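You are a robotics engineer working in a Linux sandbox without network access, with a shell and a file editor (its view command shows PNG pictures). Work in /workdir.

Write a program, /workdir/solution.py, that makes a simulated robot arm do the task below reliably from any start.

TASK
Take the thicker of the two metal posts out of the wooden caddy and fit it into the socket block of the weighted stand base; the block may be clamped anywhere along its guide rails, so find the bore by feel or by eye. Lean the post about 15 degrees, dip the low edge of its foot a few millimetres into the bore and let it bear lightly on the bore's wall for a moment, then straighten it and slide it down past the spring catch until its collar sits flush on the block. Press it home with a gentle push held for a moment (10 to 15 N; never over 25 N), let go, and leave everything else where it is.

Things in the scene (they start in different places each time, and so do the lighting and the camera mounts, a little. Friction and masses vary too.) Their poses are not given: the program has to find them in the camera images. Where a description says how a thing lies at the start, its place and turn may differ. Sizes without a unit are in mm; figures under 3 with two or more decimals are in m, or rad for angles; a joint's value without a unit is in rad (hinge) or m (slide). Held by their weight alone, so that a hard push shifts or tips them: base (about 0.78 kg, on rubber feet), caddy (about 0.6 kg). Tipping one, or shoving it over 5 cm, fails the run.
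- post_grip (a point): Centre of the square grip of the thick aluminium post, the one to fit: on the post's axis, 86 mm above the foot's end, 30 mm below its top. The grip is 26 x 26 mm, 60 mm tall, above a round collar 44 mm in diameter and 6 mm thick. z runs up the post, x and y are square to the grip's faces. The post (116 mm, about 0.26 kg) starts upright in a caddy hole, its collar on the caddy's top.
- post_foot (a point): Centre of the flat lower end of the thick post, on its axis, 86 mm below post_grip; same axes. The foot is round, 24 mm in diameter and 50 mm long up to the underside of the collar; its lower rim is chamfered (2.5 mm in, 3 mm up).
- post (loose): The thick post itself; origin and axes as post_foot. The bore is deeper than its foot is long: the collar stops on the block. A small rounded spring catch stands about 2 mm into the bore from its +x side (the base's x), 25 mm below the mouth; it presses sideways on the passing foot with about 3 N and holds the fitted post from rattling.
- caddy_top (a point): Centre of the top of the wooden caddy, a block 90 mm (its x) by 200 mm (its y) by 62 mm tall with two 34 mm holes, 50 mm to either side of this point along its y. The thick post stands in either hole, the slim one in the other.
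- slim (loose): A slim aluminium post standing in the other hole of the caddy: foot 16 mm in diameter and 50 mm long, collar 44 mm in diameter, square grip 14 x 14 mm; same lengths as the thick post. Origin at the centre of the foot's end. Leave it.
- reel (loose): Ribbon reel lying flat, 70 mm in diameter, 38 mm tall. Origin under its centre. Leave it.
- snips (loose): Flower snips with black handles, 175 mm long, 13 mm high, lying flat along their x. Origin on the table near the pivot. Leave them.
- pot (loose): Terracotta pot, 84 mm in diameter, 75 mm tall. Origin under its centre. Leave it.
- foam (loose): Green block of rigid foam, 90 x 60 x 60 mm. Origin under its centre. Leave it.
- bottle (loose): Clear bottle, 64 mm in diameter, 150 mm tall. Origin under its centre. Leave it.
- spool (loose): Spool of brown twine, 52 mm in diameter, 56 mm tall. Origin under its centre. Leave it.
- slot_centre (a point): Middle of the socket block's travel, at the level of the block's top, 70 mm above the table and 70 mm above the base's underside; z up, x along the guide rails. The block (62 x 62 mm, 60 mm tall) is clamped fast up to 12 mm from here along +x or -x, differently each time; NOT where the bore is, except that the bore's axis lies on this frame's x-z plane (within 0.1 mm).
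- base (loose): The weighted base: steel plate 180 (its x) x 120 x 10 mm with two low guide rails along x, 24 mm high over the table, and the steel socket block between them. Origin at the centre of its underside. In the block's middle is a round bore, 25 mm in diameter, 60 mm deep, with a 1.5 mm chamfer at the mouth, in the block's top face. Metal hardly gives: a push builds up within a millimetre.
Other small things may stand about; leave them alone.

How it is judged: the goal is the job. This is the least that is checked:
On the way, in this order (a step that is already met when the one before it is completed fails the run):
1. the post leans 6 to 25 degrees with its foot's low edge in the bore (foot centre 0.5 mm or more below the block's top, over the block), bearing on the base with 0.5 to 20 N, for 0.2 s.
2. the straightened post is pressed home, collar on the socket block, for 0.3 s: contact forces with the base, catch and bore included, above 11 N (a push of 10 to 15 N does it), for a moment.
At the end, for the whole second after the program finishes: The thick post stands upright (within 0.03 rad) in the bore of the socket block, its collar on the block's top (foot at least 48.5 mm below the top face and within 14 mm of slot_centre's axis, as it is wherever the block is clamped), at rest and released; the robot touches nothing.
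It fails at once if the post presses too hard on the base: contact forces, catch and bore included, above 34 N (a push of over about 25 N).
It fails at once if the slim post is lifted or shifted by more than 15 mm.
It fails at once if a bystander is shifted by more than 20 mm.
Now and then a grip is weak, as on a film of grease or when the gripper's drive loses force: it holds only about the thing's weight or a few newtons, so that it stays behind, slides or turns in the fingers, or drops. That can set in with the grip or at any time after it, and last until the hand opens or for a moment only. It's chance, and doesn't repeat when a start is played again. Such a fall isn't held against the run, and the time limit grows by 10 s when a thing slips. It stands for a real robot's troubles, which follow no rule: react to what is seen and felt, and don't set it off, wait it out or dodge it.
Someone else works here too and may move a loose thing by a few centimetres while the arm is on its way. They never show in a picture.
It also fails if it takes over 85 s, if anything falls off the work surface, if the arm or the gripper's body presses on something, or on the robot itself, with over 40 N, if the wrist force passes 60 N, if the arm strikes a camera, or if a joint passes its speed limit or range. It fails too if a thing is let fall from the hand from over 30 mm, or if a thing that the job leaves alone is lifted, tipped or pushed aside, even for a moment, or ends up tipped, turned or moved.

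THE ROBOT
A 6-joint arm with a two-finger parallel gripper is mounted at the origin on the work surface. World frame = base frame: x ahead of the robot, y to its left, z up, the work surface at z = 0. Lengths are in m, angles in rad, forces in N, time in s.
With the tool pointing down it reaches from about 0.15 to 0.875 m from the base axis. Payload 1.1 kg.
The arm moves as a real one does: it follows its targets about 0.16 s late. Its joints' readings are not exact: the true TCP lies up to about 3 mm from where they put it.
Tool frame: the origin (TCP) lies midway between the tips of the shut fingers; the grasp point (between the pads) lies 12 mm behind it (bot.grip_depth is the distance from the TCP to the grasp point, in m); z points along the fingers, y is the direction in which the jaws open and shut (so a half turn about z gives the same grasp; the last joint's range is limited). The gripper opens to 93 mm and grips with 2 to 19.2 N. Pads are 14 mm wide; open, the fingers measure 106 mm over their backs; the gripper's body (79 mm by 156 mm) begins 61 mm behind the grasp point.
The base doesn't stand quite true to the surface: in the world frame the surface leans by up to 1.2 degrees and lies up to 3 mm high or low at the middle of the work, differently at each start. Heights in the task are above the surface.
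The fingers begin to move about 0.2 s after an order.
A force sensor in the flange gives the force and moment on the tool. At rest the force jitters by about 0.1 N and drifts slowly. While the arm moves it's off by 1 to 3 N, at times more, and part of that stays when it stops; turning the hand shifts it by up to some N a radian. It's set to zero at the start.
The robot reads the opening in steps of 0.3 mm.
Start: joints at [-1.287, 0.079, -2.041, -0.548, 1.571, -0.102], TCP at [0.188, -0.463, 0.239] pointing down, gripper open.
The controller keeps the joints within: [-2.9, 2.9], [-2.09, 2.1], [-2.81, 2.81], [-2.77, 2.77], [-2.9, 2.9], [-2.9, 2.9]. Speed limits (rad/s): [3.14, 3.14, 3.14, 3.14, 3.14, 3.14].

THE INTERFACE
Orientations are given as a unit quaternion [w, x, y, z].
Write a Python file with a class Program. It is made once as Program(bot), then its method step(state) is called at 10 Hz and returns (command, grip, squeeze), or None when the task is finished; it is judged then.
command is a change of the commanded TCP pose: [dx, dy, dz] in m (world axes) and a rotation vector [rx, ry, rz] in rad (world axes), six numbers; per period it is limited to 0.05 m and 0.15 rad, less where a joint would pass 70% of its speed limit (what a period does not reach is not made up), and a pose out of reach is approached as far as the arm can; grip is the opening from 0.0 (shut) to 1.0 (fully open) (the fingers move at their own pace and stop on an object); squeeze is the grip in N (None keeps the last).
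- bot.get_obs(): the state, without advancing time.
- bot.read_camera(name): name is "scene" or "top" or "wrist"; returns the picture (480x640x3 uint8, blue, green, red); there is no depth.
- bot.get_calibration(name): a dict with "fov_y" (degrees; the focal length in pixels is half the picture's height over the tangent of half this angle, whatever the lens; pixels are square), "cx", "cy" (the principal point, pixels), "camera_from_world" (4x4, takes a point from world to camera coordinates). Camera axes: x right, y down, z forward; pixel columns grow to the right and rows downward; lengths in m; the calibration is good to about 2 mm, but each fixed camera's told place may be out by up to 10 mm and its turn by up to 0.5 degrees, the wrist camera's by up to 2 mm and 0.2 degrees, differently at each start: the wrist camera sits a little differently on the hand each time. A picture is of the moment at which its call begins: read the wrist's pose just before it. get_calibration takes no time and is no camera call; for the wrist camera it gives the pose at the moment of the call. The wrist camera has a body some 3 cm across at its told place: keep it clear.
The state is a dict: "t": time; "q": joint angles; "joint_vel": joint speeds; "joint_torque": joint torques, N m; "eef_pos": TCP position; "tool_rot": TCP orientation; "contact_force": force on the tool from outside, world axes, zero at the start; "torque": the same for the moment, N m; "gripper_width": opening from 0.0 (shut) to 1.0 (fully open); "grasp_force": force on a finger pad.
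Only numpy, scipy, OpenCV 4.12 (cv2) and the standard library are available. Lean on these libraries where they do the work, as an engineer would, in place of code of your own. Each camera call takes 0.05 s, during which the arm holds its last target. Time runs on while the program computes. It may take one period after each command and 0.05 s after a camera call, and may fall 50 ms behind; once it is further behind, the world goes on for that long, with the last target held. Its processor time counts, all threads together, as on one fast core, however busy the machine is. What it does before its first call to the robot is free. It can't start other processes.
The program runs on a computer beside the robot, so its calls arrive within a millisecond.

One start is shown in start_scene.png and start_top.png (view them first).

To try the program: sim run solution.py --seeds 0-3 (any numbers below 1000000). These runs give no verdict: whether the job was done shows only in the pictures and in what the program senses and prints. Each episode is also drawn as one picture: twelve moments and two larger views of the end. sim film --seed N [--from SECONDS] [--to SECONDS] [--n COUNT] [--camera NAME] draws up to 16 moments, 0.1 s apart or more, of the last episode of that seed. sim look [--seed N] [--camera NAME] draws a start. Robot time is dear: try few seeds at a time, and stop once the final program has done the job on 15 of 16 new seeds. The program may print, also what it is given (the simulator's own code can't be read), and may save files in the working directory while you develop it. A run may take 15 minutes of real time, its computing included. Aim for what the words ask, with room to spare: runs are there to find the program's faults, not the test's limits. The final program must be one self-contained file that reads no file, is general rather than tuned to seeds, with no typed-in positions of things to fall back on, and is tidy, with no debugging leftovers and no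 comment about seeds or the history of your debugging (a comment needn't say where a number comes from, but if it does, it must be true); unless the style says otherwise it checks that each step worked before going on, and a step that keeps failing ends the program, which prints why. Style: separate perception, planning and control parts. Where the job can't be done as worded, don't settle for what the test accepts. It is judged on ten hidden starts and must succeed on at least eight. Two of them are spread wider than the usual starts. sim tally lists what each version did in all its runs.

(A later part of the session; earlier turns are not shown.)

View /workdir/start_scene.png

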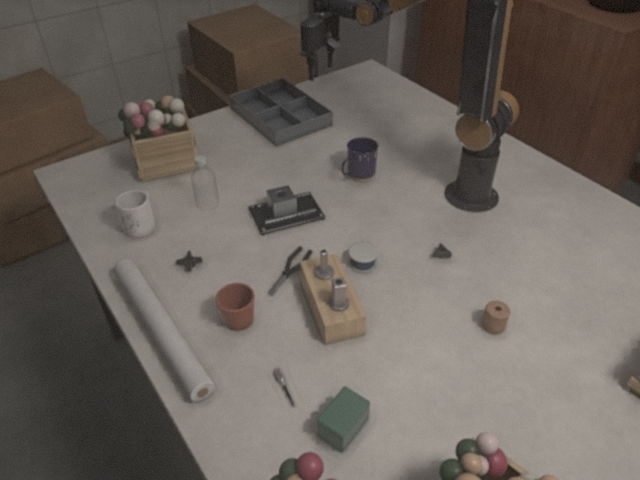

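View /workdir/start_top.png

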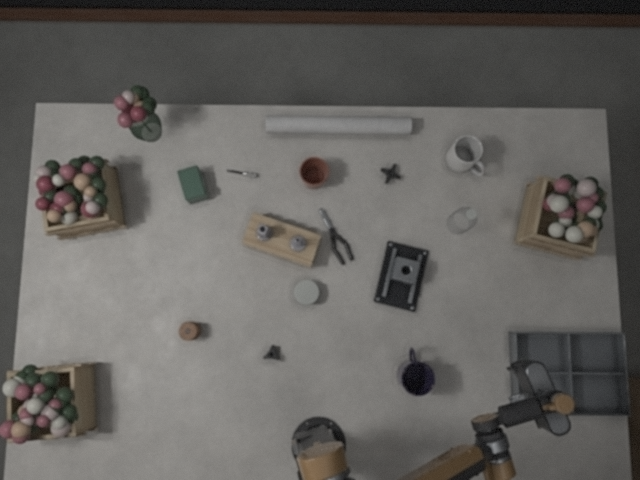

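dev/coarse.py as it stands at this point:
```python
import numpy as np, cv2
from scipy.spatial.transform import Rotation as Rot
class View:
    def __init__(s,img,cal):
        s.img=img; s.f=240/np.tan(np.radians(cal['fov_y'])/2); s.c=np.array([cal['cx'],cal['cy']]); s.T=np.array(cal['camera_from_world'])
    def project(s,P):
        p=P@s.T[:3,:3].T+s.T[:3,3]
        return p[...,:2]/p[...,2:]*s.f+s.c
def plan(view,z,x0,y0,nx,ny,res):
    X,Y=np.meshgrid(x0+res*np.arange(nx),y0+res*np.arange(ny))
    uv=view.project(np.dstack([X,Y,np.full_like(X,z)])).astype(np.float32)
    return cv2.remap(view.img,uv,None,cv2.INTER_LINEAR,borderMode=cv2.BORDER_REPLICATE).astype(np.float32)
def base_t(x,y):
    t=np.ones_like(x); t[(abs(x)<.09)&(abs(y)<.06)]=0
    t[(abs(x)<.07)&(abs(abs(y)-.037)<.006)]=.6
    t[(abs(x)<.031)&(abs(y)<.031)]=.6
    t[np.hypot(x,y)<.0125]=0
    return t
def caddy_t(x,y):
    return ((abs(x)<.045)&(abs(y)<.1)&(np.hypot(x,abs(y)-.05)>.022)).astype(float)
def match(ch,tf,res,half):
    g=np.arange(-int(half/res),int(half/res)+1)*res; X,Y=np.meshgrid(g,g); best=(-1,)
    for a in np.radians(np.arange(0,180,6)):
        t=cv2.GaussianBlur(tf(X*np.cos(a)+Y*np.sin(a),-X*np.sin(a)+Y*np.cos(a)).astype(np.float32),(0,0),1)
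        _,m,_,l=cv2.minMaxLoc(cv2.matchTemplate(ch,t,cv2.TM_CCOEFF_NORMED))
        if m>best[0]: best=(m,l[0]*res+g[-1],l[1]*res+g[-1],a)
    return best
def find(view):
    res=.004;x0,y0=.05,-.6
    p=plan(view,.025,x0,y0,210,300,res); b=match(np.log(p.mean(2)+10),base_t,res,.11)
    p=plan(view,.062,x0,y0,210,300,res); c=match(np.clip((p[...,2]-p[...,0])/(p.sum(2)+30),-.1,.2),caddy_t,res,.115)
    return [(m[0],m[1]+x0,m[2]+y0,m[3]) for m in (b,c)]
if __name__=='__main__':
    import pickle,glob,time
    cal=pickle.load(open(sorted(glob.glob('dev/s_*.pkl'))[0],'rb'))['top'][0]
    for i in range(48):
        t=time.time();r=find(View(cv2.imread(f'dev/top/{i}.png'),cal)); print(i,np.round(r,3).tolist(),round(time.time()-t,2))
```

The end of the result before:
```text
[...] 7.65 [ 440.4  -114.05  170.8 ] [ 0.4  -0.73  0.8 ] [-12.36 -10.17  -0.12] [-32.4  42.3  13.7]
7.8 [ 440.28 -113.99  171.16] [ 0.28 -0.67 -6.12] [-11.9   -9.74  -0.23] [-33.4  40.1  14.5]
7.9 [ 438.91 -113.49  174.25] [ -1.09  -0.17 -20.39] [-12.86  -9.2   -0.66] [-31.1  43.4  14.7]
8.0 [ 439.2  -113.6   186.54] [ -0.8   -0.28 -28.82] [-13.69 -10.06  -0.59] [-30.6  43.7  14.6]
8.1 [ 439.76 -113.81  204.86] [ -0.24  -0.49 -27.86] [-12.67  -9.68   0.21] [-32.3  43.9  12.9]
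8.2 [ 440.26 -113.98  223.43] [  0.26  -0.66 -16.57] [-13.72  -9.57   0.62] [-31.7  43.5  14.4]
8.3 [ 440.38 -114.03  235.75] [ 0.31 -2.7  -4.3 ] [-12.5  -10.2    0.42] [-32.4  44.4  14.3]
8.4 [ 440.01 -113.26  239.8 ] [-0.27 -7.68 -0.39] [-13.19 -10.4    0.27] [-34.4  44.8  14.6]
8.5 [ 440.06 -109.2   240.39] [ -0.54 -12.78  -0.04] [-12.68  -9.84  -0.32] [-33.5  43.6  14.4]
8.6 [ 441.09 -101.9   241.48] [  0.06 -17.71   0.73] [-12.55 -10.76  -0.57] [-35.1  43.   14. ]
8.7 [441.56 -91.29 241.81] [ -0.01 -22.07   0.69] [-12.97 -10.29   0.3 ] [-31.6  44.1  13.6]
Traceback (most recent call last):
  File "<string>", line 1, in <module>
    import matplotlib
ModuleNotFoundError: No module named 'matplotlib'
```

```bash
cd /workdir; cat > dev/per.py <<'E'
from collections import namedtuple

import cv2
import numpy as np
from scipy.optimize import least_squares
from scipy.spatial.transform import Rotation as Rot

UP = np.array([0.0, 0.0, 1.0])
def wrap(angle, period):
    return (angle + period / 2) % period - period / 2

class Pose:
    """A rigid transform: position p and scipy rotation R."""

    def __init__(self, p, R):
        self.p, self.R = np.array(p, float), R

    def __matmul__(self, other):
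        return Pose(self(other.p), self.R * other.R)

    def __call__(self, points):
        return self.R.apply(points) + self.p

    def inv(self):
        return Pose(-self.R.inv().apply(self.p), self.R.inv())

    def axis(self, i):
        return self.R.as_matrix()[:, i]

    def heading(self):
        x = self.axis(0)
        return np.arctan2(x[1], x[0])

GREY, WOOD = 0, 1
class Picture:
    def __init__(self, image, cal):
        self.f = image.shape[0] / 2 / np.tan(np.radians(cal["fov_y"]) / 2)
        self.centre = np.array([cal["cx"], cal["cy"]])
        T = np.asarray(cal["camera_from_world"])
        self.from_world = Pose(T[:3, 3], Rot.from_matrix(T[:3, :3]))
        self.eye = self.from_world.inv().p
        self.image=image
        b, g, r = cv2.split(cv2.GaussianBlur(image.astype(np.float32), (0, 0), 0.7))
        total = b + g + r
        self.channels = (total / 3, 400 * (r - b) / (total + 60))

    def project(self, points):
        p = self.from_world(points)
        return p[:, :2] / p[:, 2:] * self.f + self.centre

    def sample(self, channel, pixels):
        return cv2.remap(self.channels[channel], pixels.astype(np.float32), None,
                         cv2.INTER_LINEAR, borderMode=cv2.BORDER_REPLICATE)

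    def plan_view(self, channel, centre, half, cell):
        ticks = np.arange(-half, half + 1) * cell
        x, y = np.meshgrid(ticks, ticks)
        points = np.c_[x.ravel(), y.ravel(), np.zeros(x.size)] + centre
        return self.sample(channel, self.project(points).reshape(*x.shape, 2))

# rows: point(3), normal(3), sign, channel
def circle(centre, radius, count, sign, channel=GREY):
    a = np.arange(count) * 2 * np.pi / count
    normal = np.c_[np.cos(a), np.sin(a), np.zeros(count)]
    return np.c_[centre + radius * normal, normal, np.tile([sign, channel], (count, 1))]

def line(centre, normal, half, count, sign, channel=GREY):
    along = np.linspace(-half, half, count)[:, None] * [-normal[1], normal[0], 0]
    return np.c_[centre + along, np.tile([*normal, 0, sign, channel], (count, 1))]

def rectangle(z, hx, hy, spacing, sign, channel=GREY):
    return np.vstack([line([nx * hx, ny * hy, z], (nx, ny), 0.85 * h, int(1.7 * h / spacing) + 1, sign, channel)
                      for nx, ny, h in ((1, 0, hy), (-1, 0, hy), (0, 1, hx), (0, -1, hx))])
SIGNS=[(a,b) for a in(-1,1) for b in(-1,1)]
PLATE = rectangle(0.010, 0.090, 0.060, 0.006, 1)
SCREWS = np.vstack([circle([0.080 * a, 0.050 * b, 0.015], 0.005, 12, -1) for a, b in SIGNS])
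RAILS = np.vstack([line([a*0.056, b*(0.037+c*0.005), 0.024],(0,b*c),0.011,5,-1) for a,b in SIGNS for c in (-1,1)])
BLOCK = rectangle(0.070, 0.031, 0.031, 0.004, -1)
BORE = circle([0, 0, 0.0687], 0.0129, 40, 1)
CADDY = np.vstack([rectangle(0.062,0.045,0.1,0.005,-1,WOOD)]+[circle([0,y,0.068],0.022,20,1,WOOD) for y in(-.05,.05)])
DISC = circle([0,0,0.116],0.0085,32,1)
TOP = rectangle(0.116,0.013,0.013,0.002,0)
COLLAR = circle([0,0,0.056],0.022,40,1,WOOD)

def edge_scores(pic, edges, centre, reach, cell, yaws):
    z = edges[:, 2].mean()
    size = int(np.hypot(edges[:, 0], edges[:, 1]).max() / cell) + 2
    view = pic.plan_view(int(edges[0, 7]), centre + z * UP, int(reach / cell) + size, cell)
    view = cv2.GaussianBlur(view, (0, 0), 0.7)
    grad = np.dstack(np.gradient(view)[::-1])
    grad /= np.linalg.norm(grad, axis=2, keepdims=True) + 2.0
    maps = []
    for yaw in yaws:
        turn = Rot.from_euler("z", yaw)
        col, row = np.round(turn.apply(edges[:, :3])[:, :2] / cell).astype(int).T + size
        template = np.zeros((2 * size + 1, 2 * size + 1, 2), np.float32)
        np.add.at(template, (row, col), turn.apply(edges[:, 3:6])[:, :2] * edges[:, 6:7])
        maps.append(cv2.matchTemplate(grad, template, cv2.TM_CCORR) / len(edges))
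    return np.array(maps)

def best_match(scores, centre, cell, yaws):
    k, row, col = np.unravel_index(scores.argmax(), scores.shape)
    half = scores.shape[1] // 2
    return Pose(centre + cell * np.array([col - half, row - half, 0]), Rot.from_euler("z", yaws[k])), scores.max()

def search_base(pic, centre, reach, cell, yaws):
    plate = edge_scores(pic, np.vstack([PLATE, SCREWS, RAILS]), centre, reach, cell, yaws)
    block = edge_scores(pic, np.vstack([BLOCK, BORE]), centre, reach, cell, yaws[len(yaws)//2:][:1] if 0 else yaws)
    n = 2 * int(0.012 / cell) + 3
    play = np.ones((n, n), np.uint8)
    return best_match((np.array([cv2.dilate(m, play) for m in block]) + 2*plate) / 3, centre, cell, yaws)
E
cat > dev/t1.py <<'E'
exec(open('dev/per.py').read())
import pickle,glob,time
cal=pickle.load(open(sorted(glob.glob('dev/s_*.pkl'))[0],'rb'))['top'][0]
c0=np.array([.45,0,0]); Y=np.radians(np.arange(0,180,6))
for i in range(48):
    t=time.process_time(); pic=Picture(cv2.imread(f'dev/top/{i}.png'),cal)
    b,sb=search_base(pic,c0,.52,.004,Y); sc=edge_scores(pic,CADDY,c0,.52,.004,Y); c,s=best_match(sc,c0,.004,Y)
    pl=edge_scores(pic, np.vstack([PLATE, SCREWS, RAILS]),c0,.52,.004,Y); bl=edge_scores(pic, np.vstack([BLOCK,BORE]),c0,.52,.004,Y)
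    tot=(np.array([cv2.dilate(m,np.ones((9,9),np.uint8)) for m in bl])+2*pl)/3
    def second(m):
        m=m.max(0); r,c=np.unravel_index(m.argmax(),m.shape); m[max(r-15,0):r+15,max(c-15,0):c+15]=0; return m.max()
    print(i,b.p[:2].round(3),round(b.heading(),2),'%.2f %.2f'%(sb,second(tot)),c.p[:2].round(3),round(c.heading(),2),'%.2f %.2f'%(s,second(sc)),round(time.process_time()-t,2))
E
python3 dev/t1.py
```

```text
0 [0.454 0.276] 2.51 0.71 0.30 [ 0.434 -0.1  ] 0.52 0.76 0.35 1.73
1 [ 0.542 -0.276] 0.52 0.74 0.35 [0.41  0.336] 0.31 0.72 0.37 1.71
2 [0.578 0.248] 2.62 0.71 0.32 [ 0.41  -0.172] 2.83 0.76 0.36 1.69
3 [ 0.53  -0.264] 0.1 0.73 0.36 [0.454 0.18 ] 2.62 0.73 0.35 1.72
4 [0.402 0.308] 2.72 0.68 0.33 [ 0.59  -0.228] 0.0 0.74 0.41 1.73
5 [ 0.55 -0.24] 2.93 0.69 0.38 [0.418 0.332] 2.72 0.71 0.35 1.71
6 [0.534 0.276] 3.04 0.68 0.31 [ 0.598 -0.208] 2.62 0.68 0.33 1.73
7 [ 0.498 -0.308] 2.83 0.73 0.34 [0.51  0.304] 0.31 0.74 0.33 1.71
8 [0.486 0.252] 0.31 0.73 0.41 [ 0.522 -0.272] 2.93 0.73 0.33 1.71
9 [ 0.574 -0.148] 0.31 0.74 0.35 [0.546 0.124] 0.0 0.73 0.34 1.72
10 [0.594 0.272] 2.72 0.67 0.31 [ 0.546 -0.352] 0.0 0.71 0.35 1.69
11 [0.558 0.208] 2.62 0.71 0.35 [ 0.53  -0.296] 2.3 0.71 0.37 1.72
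12 [ 0.446 -0.312] 2.72 0.78 0.34 [0.494 0.244] 0.0 0.75 0.37 1.78
13 [ 0.59  -0.288] 2.93 0.69 0.30 [0.486 0.228] 2.93 0.74 0.34 1.78
14 [ 0.394 -0.292] 0.42 0.76 0.34 [0.63 0.26] 0.21 0.71 0.34 1.78
15 [0.582 0.248] 2.62 0.73 0.36 [ 0.482 -0.124] 0.31 0.69 0.32 1.76
16 [ 0.51  -0.212] 2.93 0.73 0.34 [0.386 0.296] 0.73 0.74 0.39 1.69
17 [0.534 0.26 ] 2.93 0.69 0.33 [ 0.498 -0.204] 0.31 0.73 0.35 1.72
18 [ 0.53  -0.264] 2.72 0.69 0.35 [0.554 0.188] 3.04 0.71 0.38 1.71
19 [ 0.458 -0.184] 2.62 0.78 0.36 [0.554 0.164] 0.0 0.71 0.33 1.73
20 [ 0.438 -0.348] 0.0 0.65 0.33 [0.582 0.156] 0.21 0.72 0.33 1.73
21 [0.662 0.272] 2.62 0.76 0.34 [ 0.554 -0.272] 2.83 0.69 0.32 1.69
22 [ 0.622 -0.072] 0.21 0.76 0.30 [0.434 0.216] 0.63 0.72 0.36 1.71
23 [0.486 0.312] 2.72 0.72 0.33 [ 0.414 -0.216] 2.72 0.73 0.34 1.73
24 [ 0.446 -0.116] 0.0 0.71 0.38 [0.526 0.276] 3.04 0.72 0.35 1.74
25 [0.578 0.16 ] 3.04 0.73 0.30 [ 0.49 -0.32] 2.93 0.69 0.33 1.74
26 [0.494 0.18 ] 0.21 0.68 0.34 [ 0.462 -0.168] 3.04 0.73 0.35 1.76
27 [ 0.546 -0.104] 2.93 0.76 0.30 [0.57  0.268] 2.62 0.73 0.37 1.76
28 [0.622 0.324] 2.62 0.74 0.37 [ 0.478 -0.212] 0.84 0.72 0.33 1.77
29 [0.438 0.188] 2.93 0.76 0.31 [ 0.386 -0.34 ] 2.51 0.74 0.36 1.73
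30 [0.454 0.156] 0.1 0.75 0.34 [ 0.646 -0.128] 0.21 0.75 0.35 1.76
31 [ 0.542 -0.38 ] 0.0 0.74 0.34 [0.45 0.12] 2.72 0.75 0.37 1.82
32 [ 0.522 -0.096] 2.93 0.76 0.36 [0.57  0.152] 0.42 0.72 0.32 1.76
33 [ 0.446 -0.26 ] 2.83 0.77 0.38 [0.422 0.256] 0.21 0.73 0.36 1.74
34 [0.466 0.128] 0.21 0.71 0.35 [ 0.49  -0.112] 0.42 0.72 0.33 1.76
35 [ 0.374 -0.26 ] 0.52 0.67 0.29 [0.554 0.124] 0.1 0.68 0.37 1.78
36 [0.47  0.228] 3.04 0.75 0.29 [ 0.57  -0.232] 0.21 0.71 0.33 1.79
37 [ 0.438 -0.312] 0.31 0.75 0.31 [0.578 0.28 ] 2.51 0.68 0.36 1.78
38 [0.418 0.132] 0.21 0.68 0.31 [ 0.462 -0.328] 2.72 0.68 0.33 1.8
39 [ 0.546 -0.26 ] 2.93 0.84 0.34 [0.602 0.26 ] 2.72 0.71 0.35 1.81
40 [ 0.522 -0.216] 2.62 0.75 0.35 [0.55  0.128] 2.51 0.71 0.35 1.77
41 [0.59  0.132] 0.42 0.76 0.31 [ 0.51  -0.228] 0.31 0.72 0.35 1.74
42 [0.394 0.28 ] 0.21 0.74 0.32 [ 0.482 -0.24 ] 3.04 0.71 0.32 1.73
43 [0.498 0.2  ] 0.42 0.73 0.29 [ 0.462 -0.328] 2.62 0.73 0.33 1.79
44 [0.51  0.152] 0.52 0.72 0.32 [ 0.522 -0.208] 2.83 0.75 0.38 1.81
45 [0.482 0.292] 0.42 0.75 0.31 [ 0.59  -0.232] 0.0 0.71 0.32 1.8
46 [0.442 0.088] 0.21 0.72 0.31 [ 0.538 -0.284] 0.21 0.74 0.39 1.81
47 [0.502 0.284] 2.72 0.80 0.30 [ 0.53  -0.316] 0.52 0.74 0.36 1.8
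```

```bash
cd /workdir; cat >> dev/per.py <<'E'

def find_edges(pic, edges, pose, window):
    points, normals = pose(edges[:, :3]), pose.R.apply(edges[:, 3:6])
    pixels = pic.project(points)
    along = pic.project(points + 1e-4 * np.cross(normals, pose.axis(2))) - pixels
    along /= np.linalg.norm(along, axis=1, keepdims=True)
    across = along[:, ::-1] * [-1, 1]
    across *= np.sign(((pic.project(points + 1e-4 * normals) - pixels) * across).sum(1))[:, None]
    offsets = np.arange(-window - 1, window + 1.1, 0.25)
    scan = pixels[:, None] + offsets[:, None] * across[:, None]
    profile = np.where(edges[:, 7:8] == GREY, *(sum(pic.sample(c, scan + k * along[:, None]) for k in (-1, 0, 1)) / 3 for c in (GREY, WOOD)))
    rise = profile[:, 8:] - profile[:, :-8]
    rise = np.where(edges[:, 6:7] == 0, abs(rise), rise * edges[:, 6:7])
    offsets = offsets[4:-4]
    best = (rise * (1 - 0.5 * (offsets / window) ** 2)).argmax(1)
    found = (rise[np.arange(len(best)), best] > 4) & (abs(offsets[best]) < window)
    found &= ((pixels > 3) & (pixels < [636, 470])).all(1)
    return pixels + offsets[best, None] * across, across, found

def fit(pics, shape, guess, spread, windows, slide=0.0):
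    spread=np.array(spread)
    def unpack(x):
        x = x * spread
        return Pose(guess.p + guess.R.apply(x[:3]), guess.R * Rot.from_rotvec(x[3:6])), slide + x[6]
    x = np.zeros(7)
    for window in windows:
        pose, s = unpack(x)
        terms=[]
        for pic in pics:
            edges, sliding = shape(pose.inv()(pic.eye), s)
            terms.append((pic, edges[:, :3], sliding[:,None]*np.array([1.,0,0]), *find_edges(pic, edges, pose, window)))
        def errors(x):
            pose, s2 = unpack(x)
            return np.concatenate([((pic.project(pose(P + (s2 - s) * m)) - q) * n).sum(1)[ok] for pic, P, m, q, n, ok in terms])
        x = least_squares(lambda x: np.r_[errors(x), 0.5*x], x, loss="cauchy", f_scale=0.25 * window, max_nfev=6).x
    e=errors(x)
    return *unpack(x), (abs(e) < 0.8).sum() / sum(len(t[1]) for t in terms)

def base_shape(eye, slide):
    plate = PLATE.copy()
    plate[((eye - plate[:, :3]) * plate[:, 3:6]).sum(1) > 0, 2] = 0.0
    block = np.vstack([BLOCK, BORE]); block[:, 0] += slide
    return np.vstack([plate, SCREWS, block]), np.r_[np.zeros(len(plate) + len(SCREWS)), np.ones(len(block))]

def post_shape(eye, slide):
    return np.vstack([DISC, TOP, COLLAR]), np.zeros(len(DISC)+len(TOP)+len(COLLAR))

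def locate_base(pic, guess):
    yaws = guess.heading() + np.radians(np.arange(-24, 25, 3))
    pose, sc = search_base(pic, guess.p, 0.07, 0.002, yaws)
    b, _ = best_match(edge_scores(pic, np.vstack([BLOCK, BORE]), pose.p, 0.018, 0.001, [pose.heading()]), pose.p, 0.001, [0])
    return fit([pic], base_shape, pose, [.005,.005,.005,.01,.01,.05,.005], (7, 4, 2.5, 2), pose.inv()(b.p)[0]), sc

def locate_post(pic, guess):
    yaws = guess.heading() + np.radians(np.arange(-24, 25, 3))
    caddy, sc = best_match(edge_scores(pic, CADDY, guess.p, 0.07, 0.002, yaws), guess.p, 0.002, yaws)
    c=[]
    for y in (-.05,.05):
        hole=caddy([0,y,0])
        c.append(best_match(edge_scores(pic, DISC, hole, 0.014, 0.0007, [0]), hole, 0.0007, [0]))
    post=max(c,key=lambda a:a[1])[0]
    sco=[]; ys=np.radians(np.arange(0,90,2))
    for y in ys:
        P=Pose(post.p,Rot.from_euler('z',y)); pts=P(TOP[:,:3]); n=P.R.apply(TOP[:,3:6])
        u=np.stack([pic.project(pts+d*n) for d in (-.0012,0,.0012)]); 
        sco.append(sum(np.minimum(abs(np.diff(pic.sample(ch,u),axis=0)),15).mean() for ch in (0,1)))
    post=Pose(post.p,Rot.from_euler('z',ys[np.argmax(sco)]))
    return fit([pic],post_shape,post,[.005,.005,.005,.005,.005,.05,.001],(6,3,2)),sc,[a[1] for a in c],caddy
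E
cat > dev/t2.py <<'E'
exec(open('dev/per.py').read())
import pickle,glob,time
cv2.setNumThreads(1); np.set_printoptions(precision=2,suppress=True)
c0=np.array([.45,0,0]); Y=np.radians(np.arange(0,180,6)); ims=[]
def shift(P,z): return Pose(P.p+[0,0,z],P.R)
for f in sorted(glob.glob('dev/d_*'))[:3]:
    sh,_=pickle.load(open(f,'rb')); pic=Picture(*sh[0][1:3])
    b,sb=search_base(pic,c0,.52,.004,Y); c,s=best_match(edge_scores(pic,CADDY,c0,.52,.004,Y),c0,.004,Y)
    for nm,im,cal,st in sh[2:]:
        pic=Picture(im,cal); t=time.process_time()
        if nm=='base':
            (P,s,q),sc=locate_base(pic,b); print(nm,P([s,0,.07])*1e3,P.axis(2)[:2]*57.3,'%.1f q %.2f sc %.2f'%(s*1e3,q,sc),round(time.process_time()-t,2))
        else:
            (P,s,q),sc,cs,_=locate_post(pic,c); print(nm,P([0,0,.082])*1e3,round(np.degrees(P.heading())%90,1),'q %.2f sc %.2f'%(q,sc),np.array(cs),round(time.process_time()-t,2))
E
sed -i 's/^DISC = .*/DISC = circle([0,0,0.116],0.0085,32,1)/; s/hole=caddy(\[0,y,0\])/hole=caddy([0,y,0.012])/' dev/per.py; python3 dev/t2.py
```

```text
caddy [416.18 -92.25  76.06] 66.3 q 0.75 sc 0.81 [0.83 0.41] 0.06
caddy [414.91 -95.36  76.38] 66.8 q 0.78 sc 0.81 [0.82 0.39] 0.06
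caddy [ 381.67 -187.68   86.69] 45.2 q 0.43 sc 0.66 [0.38 0.5 ] 0.06
caddy [416.53 -91.55  78.86] 65.5 q 0.79 sc 0.77 [0.85 0.48] 0.06
base [567.7  278.06  69.5 ] [-0.49 -0.98] 0.2 q 0.94 sc 0.82 0.07
base [583.5  267.36  69.03] [-0.73 -1.49] -0.6 q 0.92 sc 0.82 0.08
base [585.57 269.69  70.22] [-0.07 -0.78] 1.2 q 0.81 sc 0.66 0.08
base [584.93 268.64  69.82] [-0.13 -0.66] 0.3 q 0.88 sc 0.82 0.08
caddy [ 454.65 -142.96   65.71] 41.8 q 0.79 sc 0.75 [0.88 0.44] 0.05
caddy [ 457.02 -141.75   84.75] 40.8 q 0.61 sc 0.81 [0.88 0.47] 0.05
caddy [ 453.3  -138.1    85.19] 40.9 q 0.72 sc 0.48 [0.87 0.37] 0.05
caddy [ 454.17 -141.27   76.68] 41.2 q 0.72 sc 0.71 [0.88 0.39] 0.06
base [444.76 288.38  74.48] [ 0.3  -0.88] 4.4 q 0.87 sc 0.86 0.07
base [443.51 287.04  73.1 ] [-0.26 -1.48] 4.2 q 0.91 sc 0.85 0.08
base [443.65 299.58  59.44] [-3.98 -3.17] 15.3 q 0.34 sc 0.49 0.07
base [445.21 287.3   74.79] [ 0.59 -0.97] 4.6 q 0.86 sc 0.77 0.08
base [ 545.96 -290.53   68.15] [ 0.37 -0.63] -5.8 q 0.98 sc 0.83 0.07
base [ 545.58 -291.87   67.83] [ 0.66 -1.07] -5.7 q 0.93 sc 0.85 0.08
base [ 545.17 -289.92   67.71] [ 0.56 -0.09] -7.1 q 0.88 sc 0.79 0.08
base [ 545.16 -290.74   67.68] [ 0.35 -0.24] -6.3 q 0.95 sc 0.83 0.08
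caddy [397.45 376.97  68.12] 9.5 q 0.82 sc 0.78 [0.55 0.88] 0.05
caddy [401.6  372.32  75.56] 7.5 q 0.78 sc 0.81 [0.59 0.83] 0.06
caddy [398.69 377.89  85.47] 9.9 q 0.61 sc 0.54 [0.5  0.66] 0.06
caddy [398.34 377.45  77.98] 9.8 q 0.76 sc 0.73 [0.6 0.9] 0.06
```

```bash
cd /workdir; cat > dev/t3.py <<'E'
exec(open('dev/per.py').read())
import pickle,glob,time
cv2.setNumThreads(1); np.set_printoptions(precision=2,suppress=True,linewidth=200)
c0=np.array([.45,0,0]); Y=np.radians(np.arange(0,180,6)); D=[]
K=[0]
def project(self, points):
    p = self.from_world(points); x=p[:, :2] / p[:, 2:]
    return x*(1+K[0]*(x*x).sum(1,keepdims=True)) * self.f + self.centre
Picture.project=project
for f in sorted(glob.glob('dev/d_*'))[:3]:
    sh,_=pickle.load(open(f,'rb')); pic=Picture(*sh[0][1:3])
    b,sb=search_base(pic,c0,.52,.004,Y); c,s=best_match(edge_scores(pic,CADDY,c0,.52,.004,Y),c0,.004,Y)
    D.append((b,c,[Picture(s[1],s[2]) for s in sh if s[0]=='base'],[Picture(s[1],s[2]) for s in sh if s[0]=='caddy']))
for k in (0,-.03,-.06,-.09):
    K[0]=k; print('k',k)
    for b,c,B,C in D:
        o=[]
        for pic in B:
            (P,s,q),sc=locate_base(pic,b); P,s,q=fit([pic],base_shape,P,[.005,.005,.005,.05,.05,.05,.005],(2,2),s)
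            o.append(np.r_[P([s,0,.07])*1e3,P.axis(2)[:2]*57.3,q])
        print(*o)
K[0]=0
for b,c,B,C in D:
    (P,s,q),sc,cs,cad=locate_post(C[0],c); Cs=[C[i] for i in (0,1,3)]
    P,s,q=fit(Cs,post_shape,Pose([*P.p[:2],P.p[2]],P.R),[.005,.005,.05,.02,.02,.05,.001],(6,4,3,2)); print(P.p*1e3,P.axis(2)[:2]*57.3,q)
    for pic in Cs:
        r=[]
        for E in (DISC,TOP,COLLAR):
            q,n,ok=find_edges(pic,E,P,4); d=((q-pic.project(P(E[:,:3])))*n).sum(1)[ok]*pic.from_world(P(E[0,:3]))[2]/pic.f*1e3; r.append(np.percentile(d,[25,50,75]))
        print(*r)
E
python3 dev/t3.py
```

```text
k 0
[567.7  278.06  69.47  -0.45  -1.     0.94] [583.5  267.34  69.03  -0.72  -1.52   0.92] [585.58 269.74  70.19  -0.03  -0.77   0.75] [584.91 268.62  69.84  -0.15  -0.67   0.88]
[444.75 288.35  74.43   0.36  -0.95   0.87] [443.47 287.01  73.11  -0.25  -1.54   0.89] [443.54 299.69  59.05  -4.03  -3.39   0.32] [445.21 287.29  74.76   0.65  -1.02   0.86]
[ 545.91 -290.56   68.13    0.41   -0.63    0.97] [ 545.59 -291.88   67.84    0.7    -1.06    0.93] [ 545.09 -289.91   67.59    0.58   -0.08    0.88] [ 545.16 -290.76   67.68    0.36   -0.25    0.95]
k -0.03
[567.79 277.92  70.24  -0.54  -1.03   0.94] [583.79 267.42  70.74  -1.07  -1.15   0.93] [585.75 268.81  72.45  -0.58  -1.08   0.74] [585.11 268.33  71.13  -0.43  -0.68   0.89]
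[444.89 288.27  75.34   0.28  -0.91   0.85] [443.77 287.04  74.36  -0.3   -1.26   0.91] [443.01 298.51  60.42  -4.77  -4.57   0.34] [445.36 287.04  75.92   0.43  -1.04   0.89]
[ 546.08 -290.5    69.02    0.35   -0.67    0.97] [ 545.76 -291.53   69.64    0.16   -1.2     0.93] [ 546.   -289.82   69.89    0.69   -0.28    0.88] [ 545.39 -290.73   68.56    0.35   -0.38    0.95]
k -0.06
[567.93 277.8   71.04  -0.6   -1.06   0.93] [584.11 267.54  72.47  -1.25  -0.81   0.91] [586.11 267.92  74.9   -1.02  -1.32   0.73] [585.27 268.06  72.37  -0.67  -0.7    0.9 ]
[445.01 288.11  76.15   0.26  -0.95   0.85] [444.03 287.01  75.62  -0.41  -1.03   0.88] [443.71 296.91  64.29  -5.64  -4.26   0.36] [445.5  286.73  77.11   0.16  -1.07   0.89]
[ 546.21 -290.42   69.74    0.43   -0.63    0.96] [ 545.97 -291.15   71.42   -0.26   -1.22    0.92] [ 546.89 -289.73   72.13    0.55   -0.63    0.89] [ 545.62 -290.66   69.43    0.32   -0.48    0.96]
k -0.09
[568.05 277.67  71.86  -0.64  -1.09   0.93] [584.41 267.61  74.22  -1.47  -0.48   0.91] [587.09 266.73  78.15  -1.31  -1.36   0.69] [585.38 267.78  73.61  -0.96  -0.75   0.91]
[445.13 287.98  76.99   0.17  -0.96   0.86] [444.33 287.08  76.91  -0.46  -0.71   0.91] [444.36 295.05  68.62  -6.37  -4.19   0.34] [445.61 286.45  78.29  -0.08  -1.13   0.88]
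[ 546.35 -290.35   70.56    0.44   -0.66    0.95] [ 546.14 -290.83   73.11   -0.74   -1.34    0.9 ] [ 547.89 -289.59   74.51    0.25   -1.03    0.84] [ 545.89 -290.55   70.34    0.32   -0.57    0.96]
[419.07 -95.05   5.17] [-1.21 -0.22] 0.55
[-1.02 -0.74 -0.33] [-0.97 -0.49 -0.28] [-0.2 -0.2  0. ]
[-1.29 -0.44  0.16] [-1.36 -0.5   0.16] [-0.64 -0.16  0.48]
[-1.1  -0.48  0.  ] [-1.05 -0.47 -0.23] [-0.11  0.    0.15]
[ 458.78 -138.68   -1.17] [-2.35 -1.54] 0.41388888888888886
[-1.15 -0.66  0.16] [-1.27 -0.74  0.  ] [0.34 0.98 1.76]
[-0.76 -0.13  0.25] [-0.75 -0.25 -0.06] [-0.94 -0.47  0.71]
[-0.72 -0.36  0.27] [-0.71 -0.42 -0.24] [-0.23  0.6   1.88]
[400.18 373.64  -4.07] [-0.44  1.61] 0.40555555555555556
[-0.54 -0.25 -0.17] [-0.99 -0.5  -0.17] [-0.15  0.1   0.79]
[-0.96  0.32  1.09] [-0.51 -0.19  0.89] [-0.8   1.28  1.91]
[-1.21 -0.36  0.85] [-1.69  1.45  1.57] [-0.88 -0.46  0.88]
```

```bash
cd /workdir; cat > dev/t4.py <<'E'
exec(open('dev/t3.py').read().split('for k in (0,')[0])
K[0]=-.025; rows=[]
for b,c,B,C in D:
    Cs=[C[i] for i in (0,1,3)]; A=np.zeros((3,3)); bb=np.zeros(3); fits=[]
    for pic in Cs:
        (P,s,q),sc,cs,cad=locate_post(pic,c); t=P([0,0,.116]); d=t-pic.eye; d/=np.linalg.norm(d); M=np.eye(3)-np.outer(d,d); A+=M; bb+=M@t
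    t=np.linalg.solve(A,bb); print('top',t*1e3); P=Pose(t-[0,0,.116],Rot.from_euler('z',P.heading())); row=[]
    for pic in Cs:
        r=[]
        for E in (DISC,TOP,COLLAR):
            q,n,ok=find_edges(pic,E,P,6); d=((q-pic.project(P(E[:,:3])))*n).sum(1)*pic.from_world(P(E[0,:3]))[2]/pic.f*1e3; r.append(np.percentile(d[ok],[25,50,75]))
        print(*r)
        u=pic.project(P([[0,0,.09]]))[0].round(); im=cv2.resize(cv2.getRectSubPix(pic.image,(151,151),tuple(u)),None,fx=4,fy=4,interpolation=cv2.INTER_CUBIC)
        for w in pic.project(P(np.vstack([DISC,TOP,COLLAR])[:,:3])): cv2.circle(im,tuple(((w-u+75.5)*4).astype(int)),1,(0,255,0))
        row.append(im)
    rows.append(np.hstack(row))
cv2.imwrite('dev/m.png',np.vstack(rows))
E
python3 dev/t4.py
```

View /workdir/dev/m.png

```text
top [417.51 -96.82 125.73]
[-1.29 -0.8  -0.48] [-0.95 -0.8  -0.48] [-1.17 -0.39  0.29]
[-1.35 -0.74 -0.37] [-1.21 -0.73 -0.24] [-0.94 -0.63  0.31]
[-0.96 -0.58 -0.23] [-1.12 -0.8  -0.4 ] [-0.9   0.15  0.75]
top [ 457.41 -138.69  130.01]
[-1.24 -1.01 -0.78] [-1.86 -1.31 -1.08] [0.   0.56 1.31]
[-1.3  -0.82 -0.35] [-1.52 -1.17 -0.82] [-0.11  0.37  0.86]
[-1.   -0.78 -0.67] [-1.43 -1.21 -0.99] [-0.32  0.36  1.  ]
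top [404.53 373.43 130.22]
[-1.08 -0.85 -0.46] [-1.54 -1.24 -1.08] [-1.3  -0.93 -0.19]
[-1.17 -0.88 -0.44] [-1.75 -1.23 -0.82] [-1.52 -0.89  0.3 ]
[-0.88 -0.61 -0.44] [-1.54 -1.32 -0.99] [-0.5  -0.43 -0.07]
```

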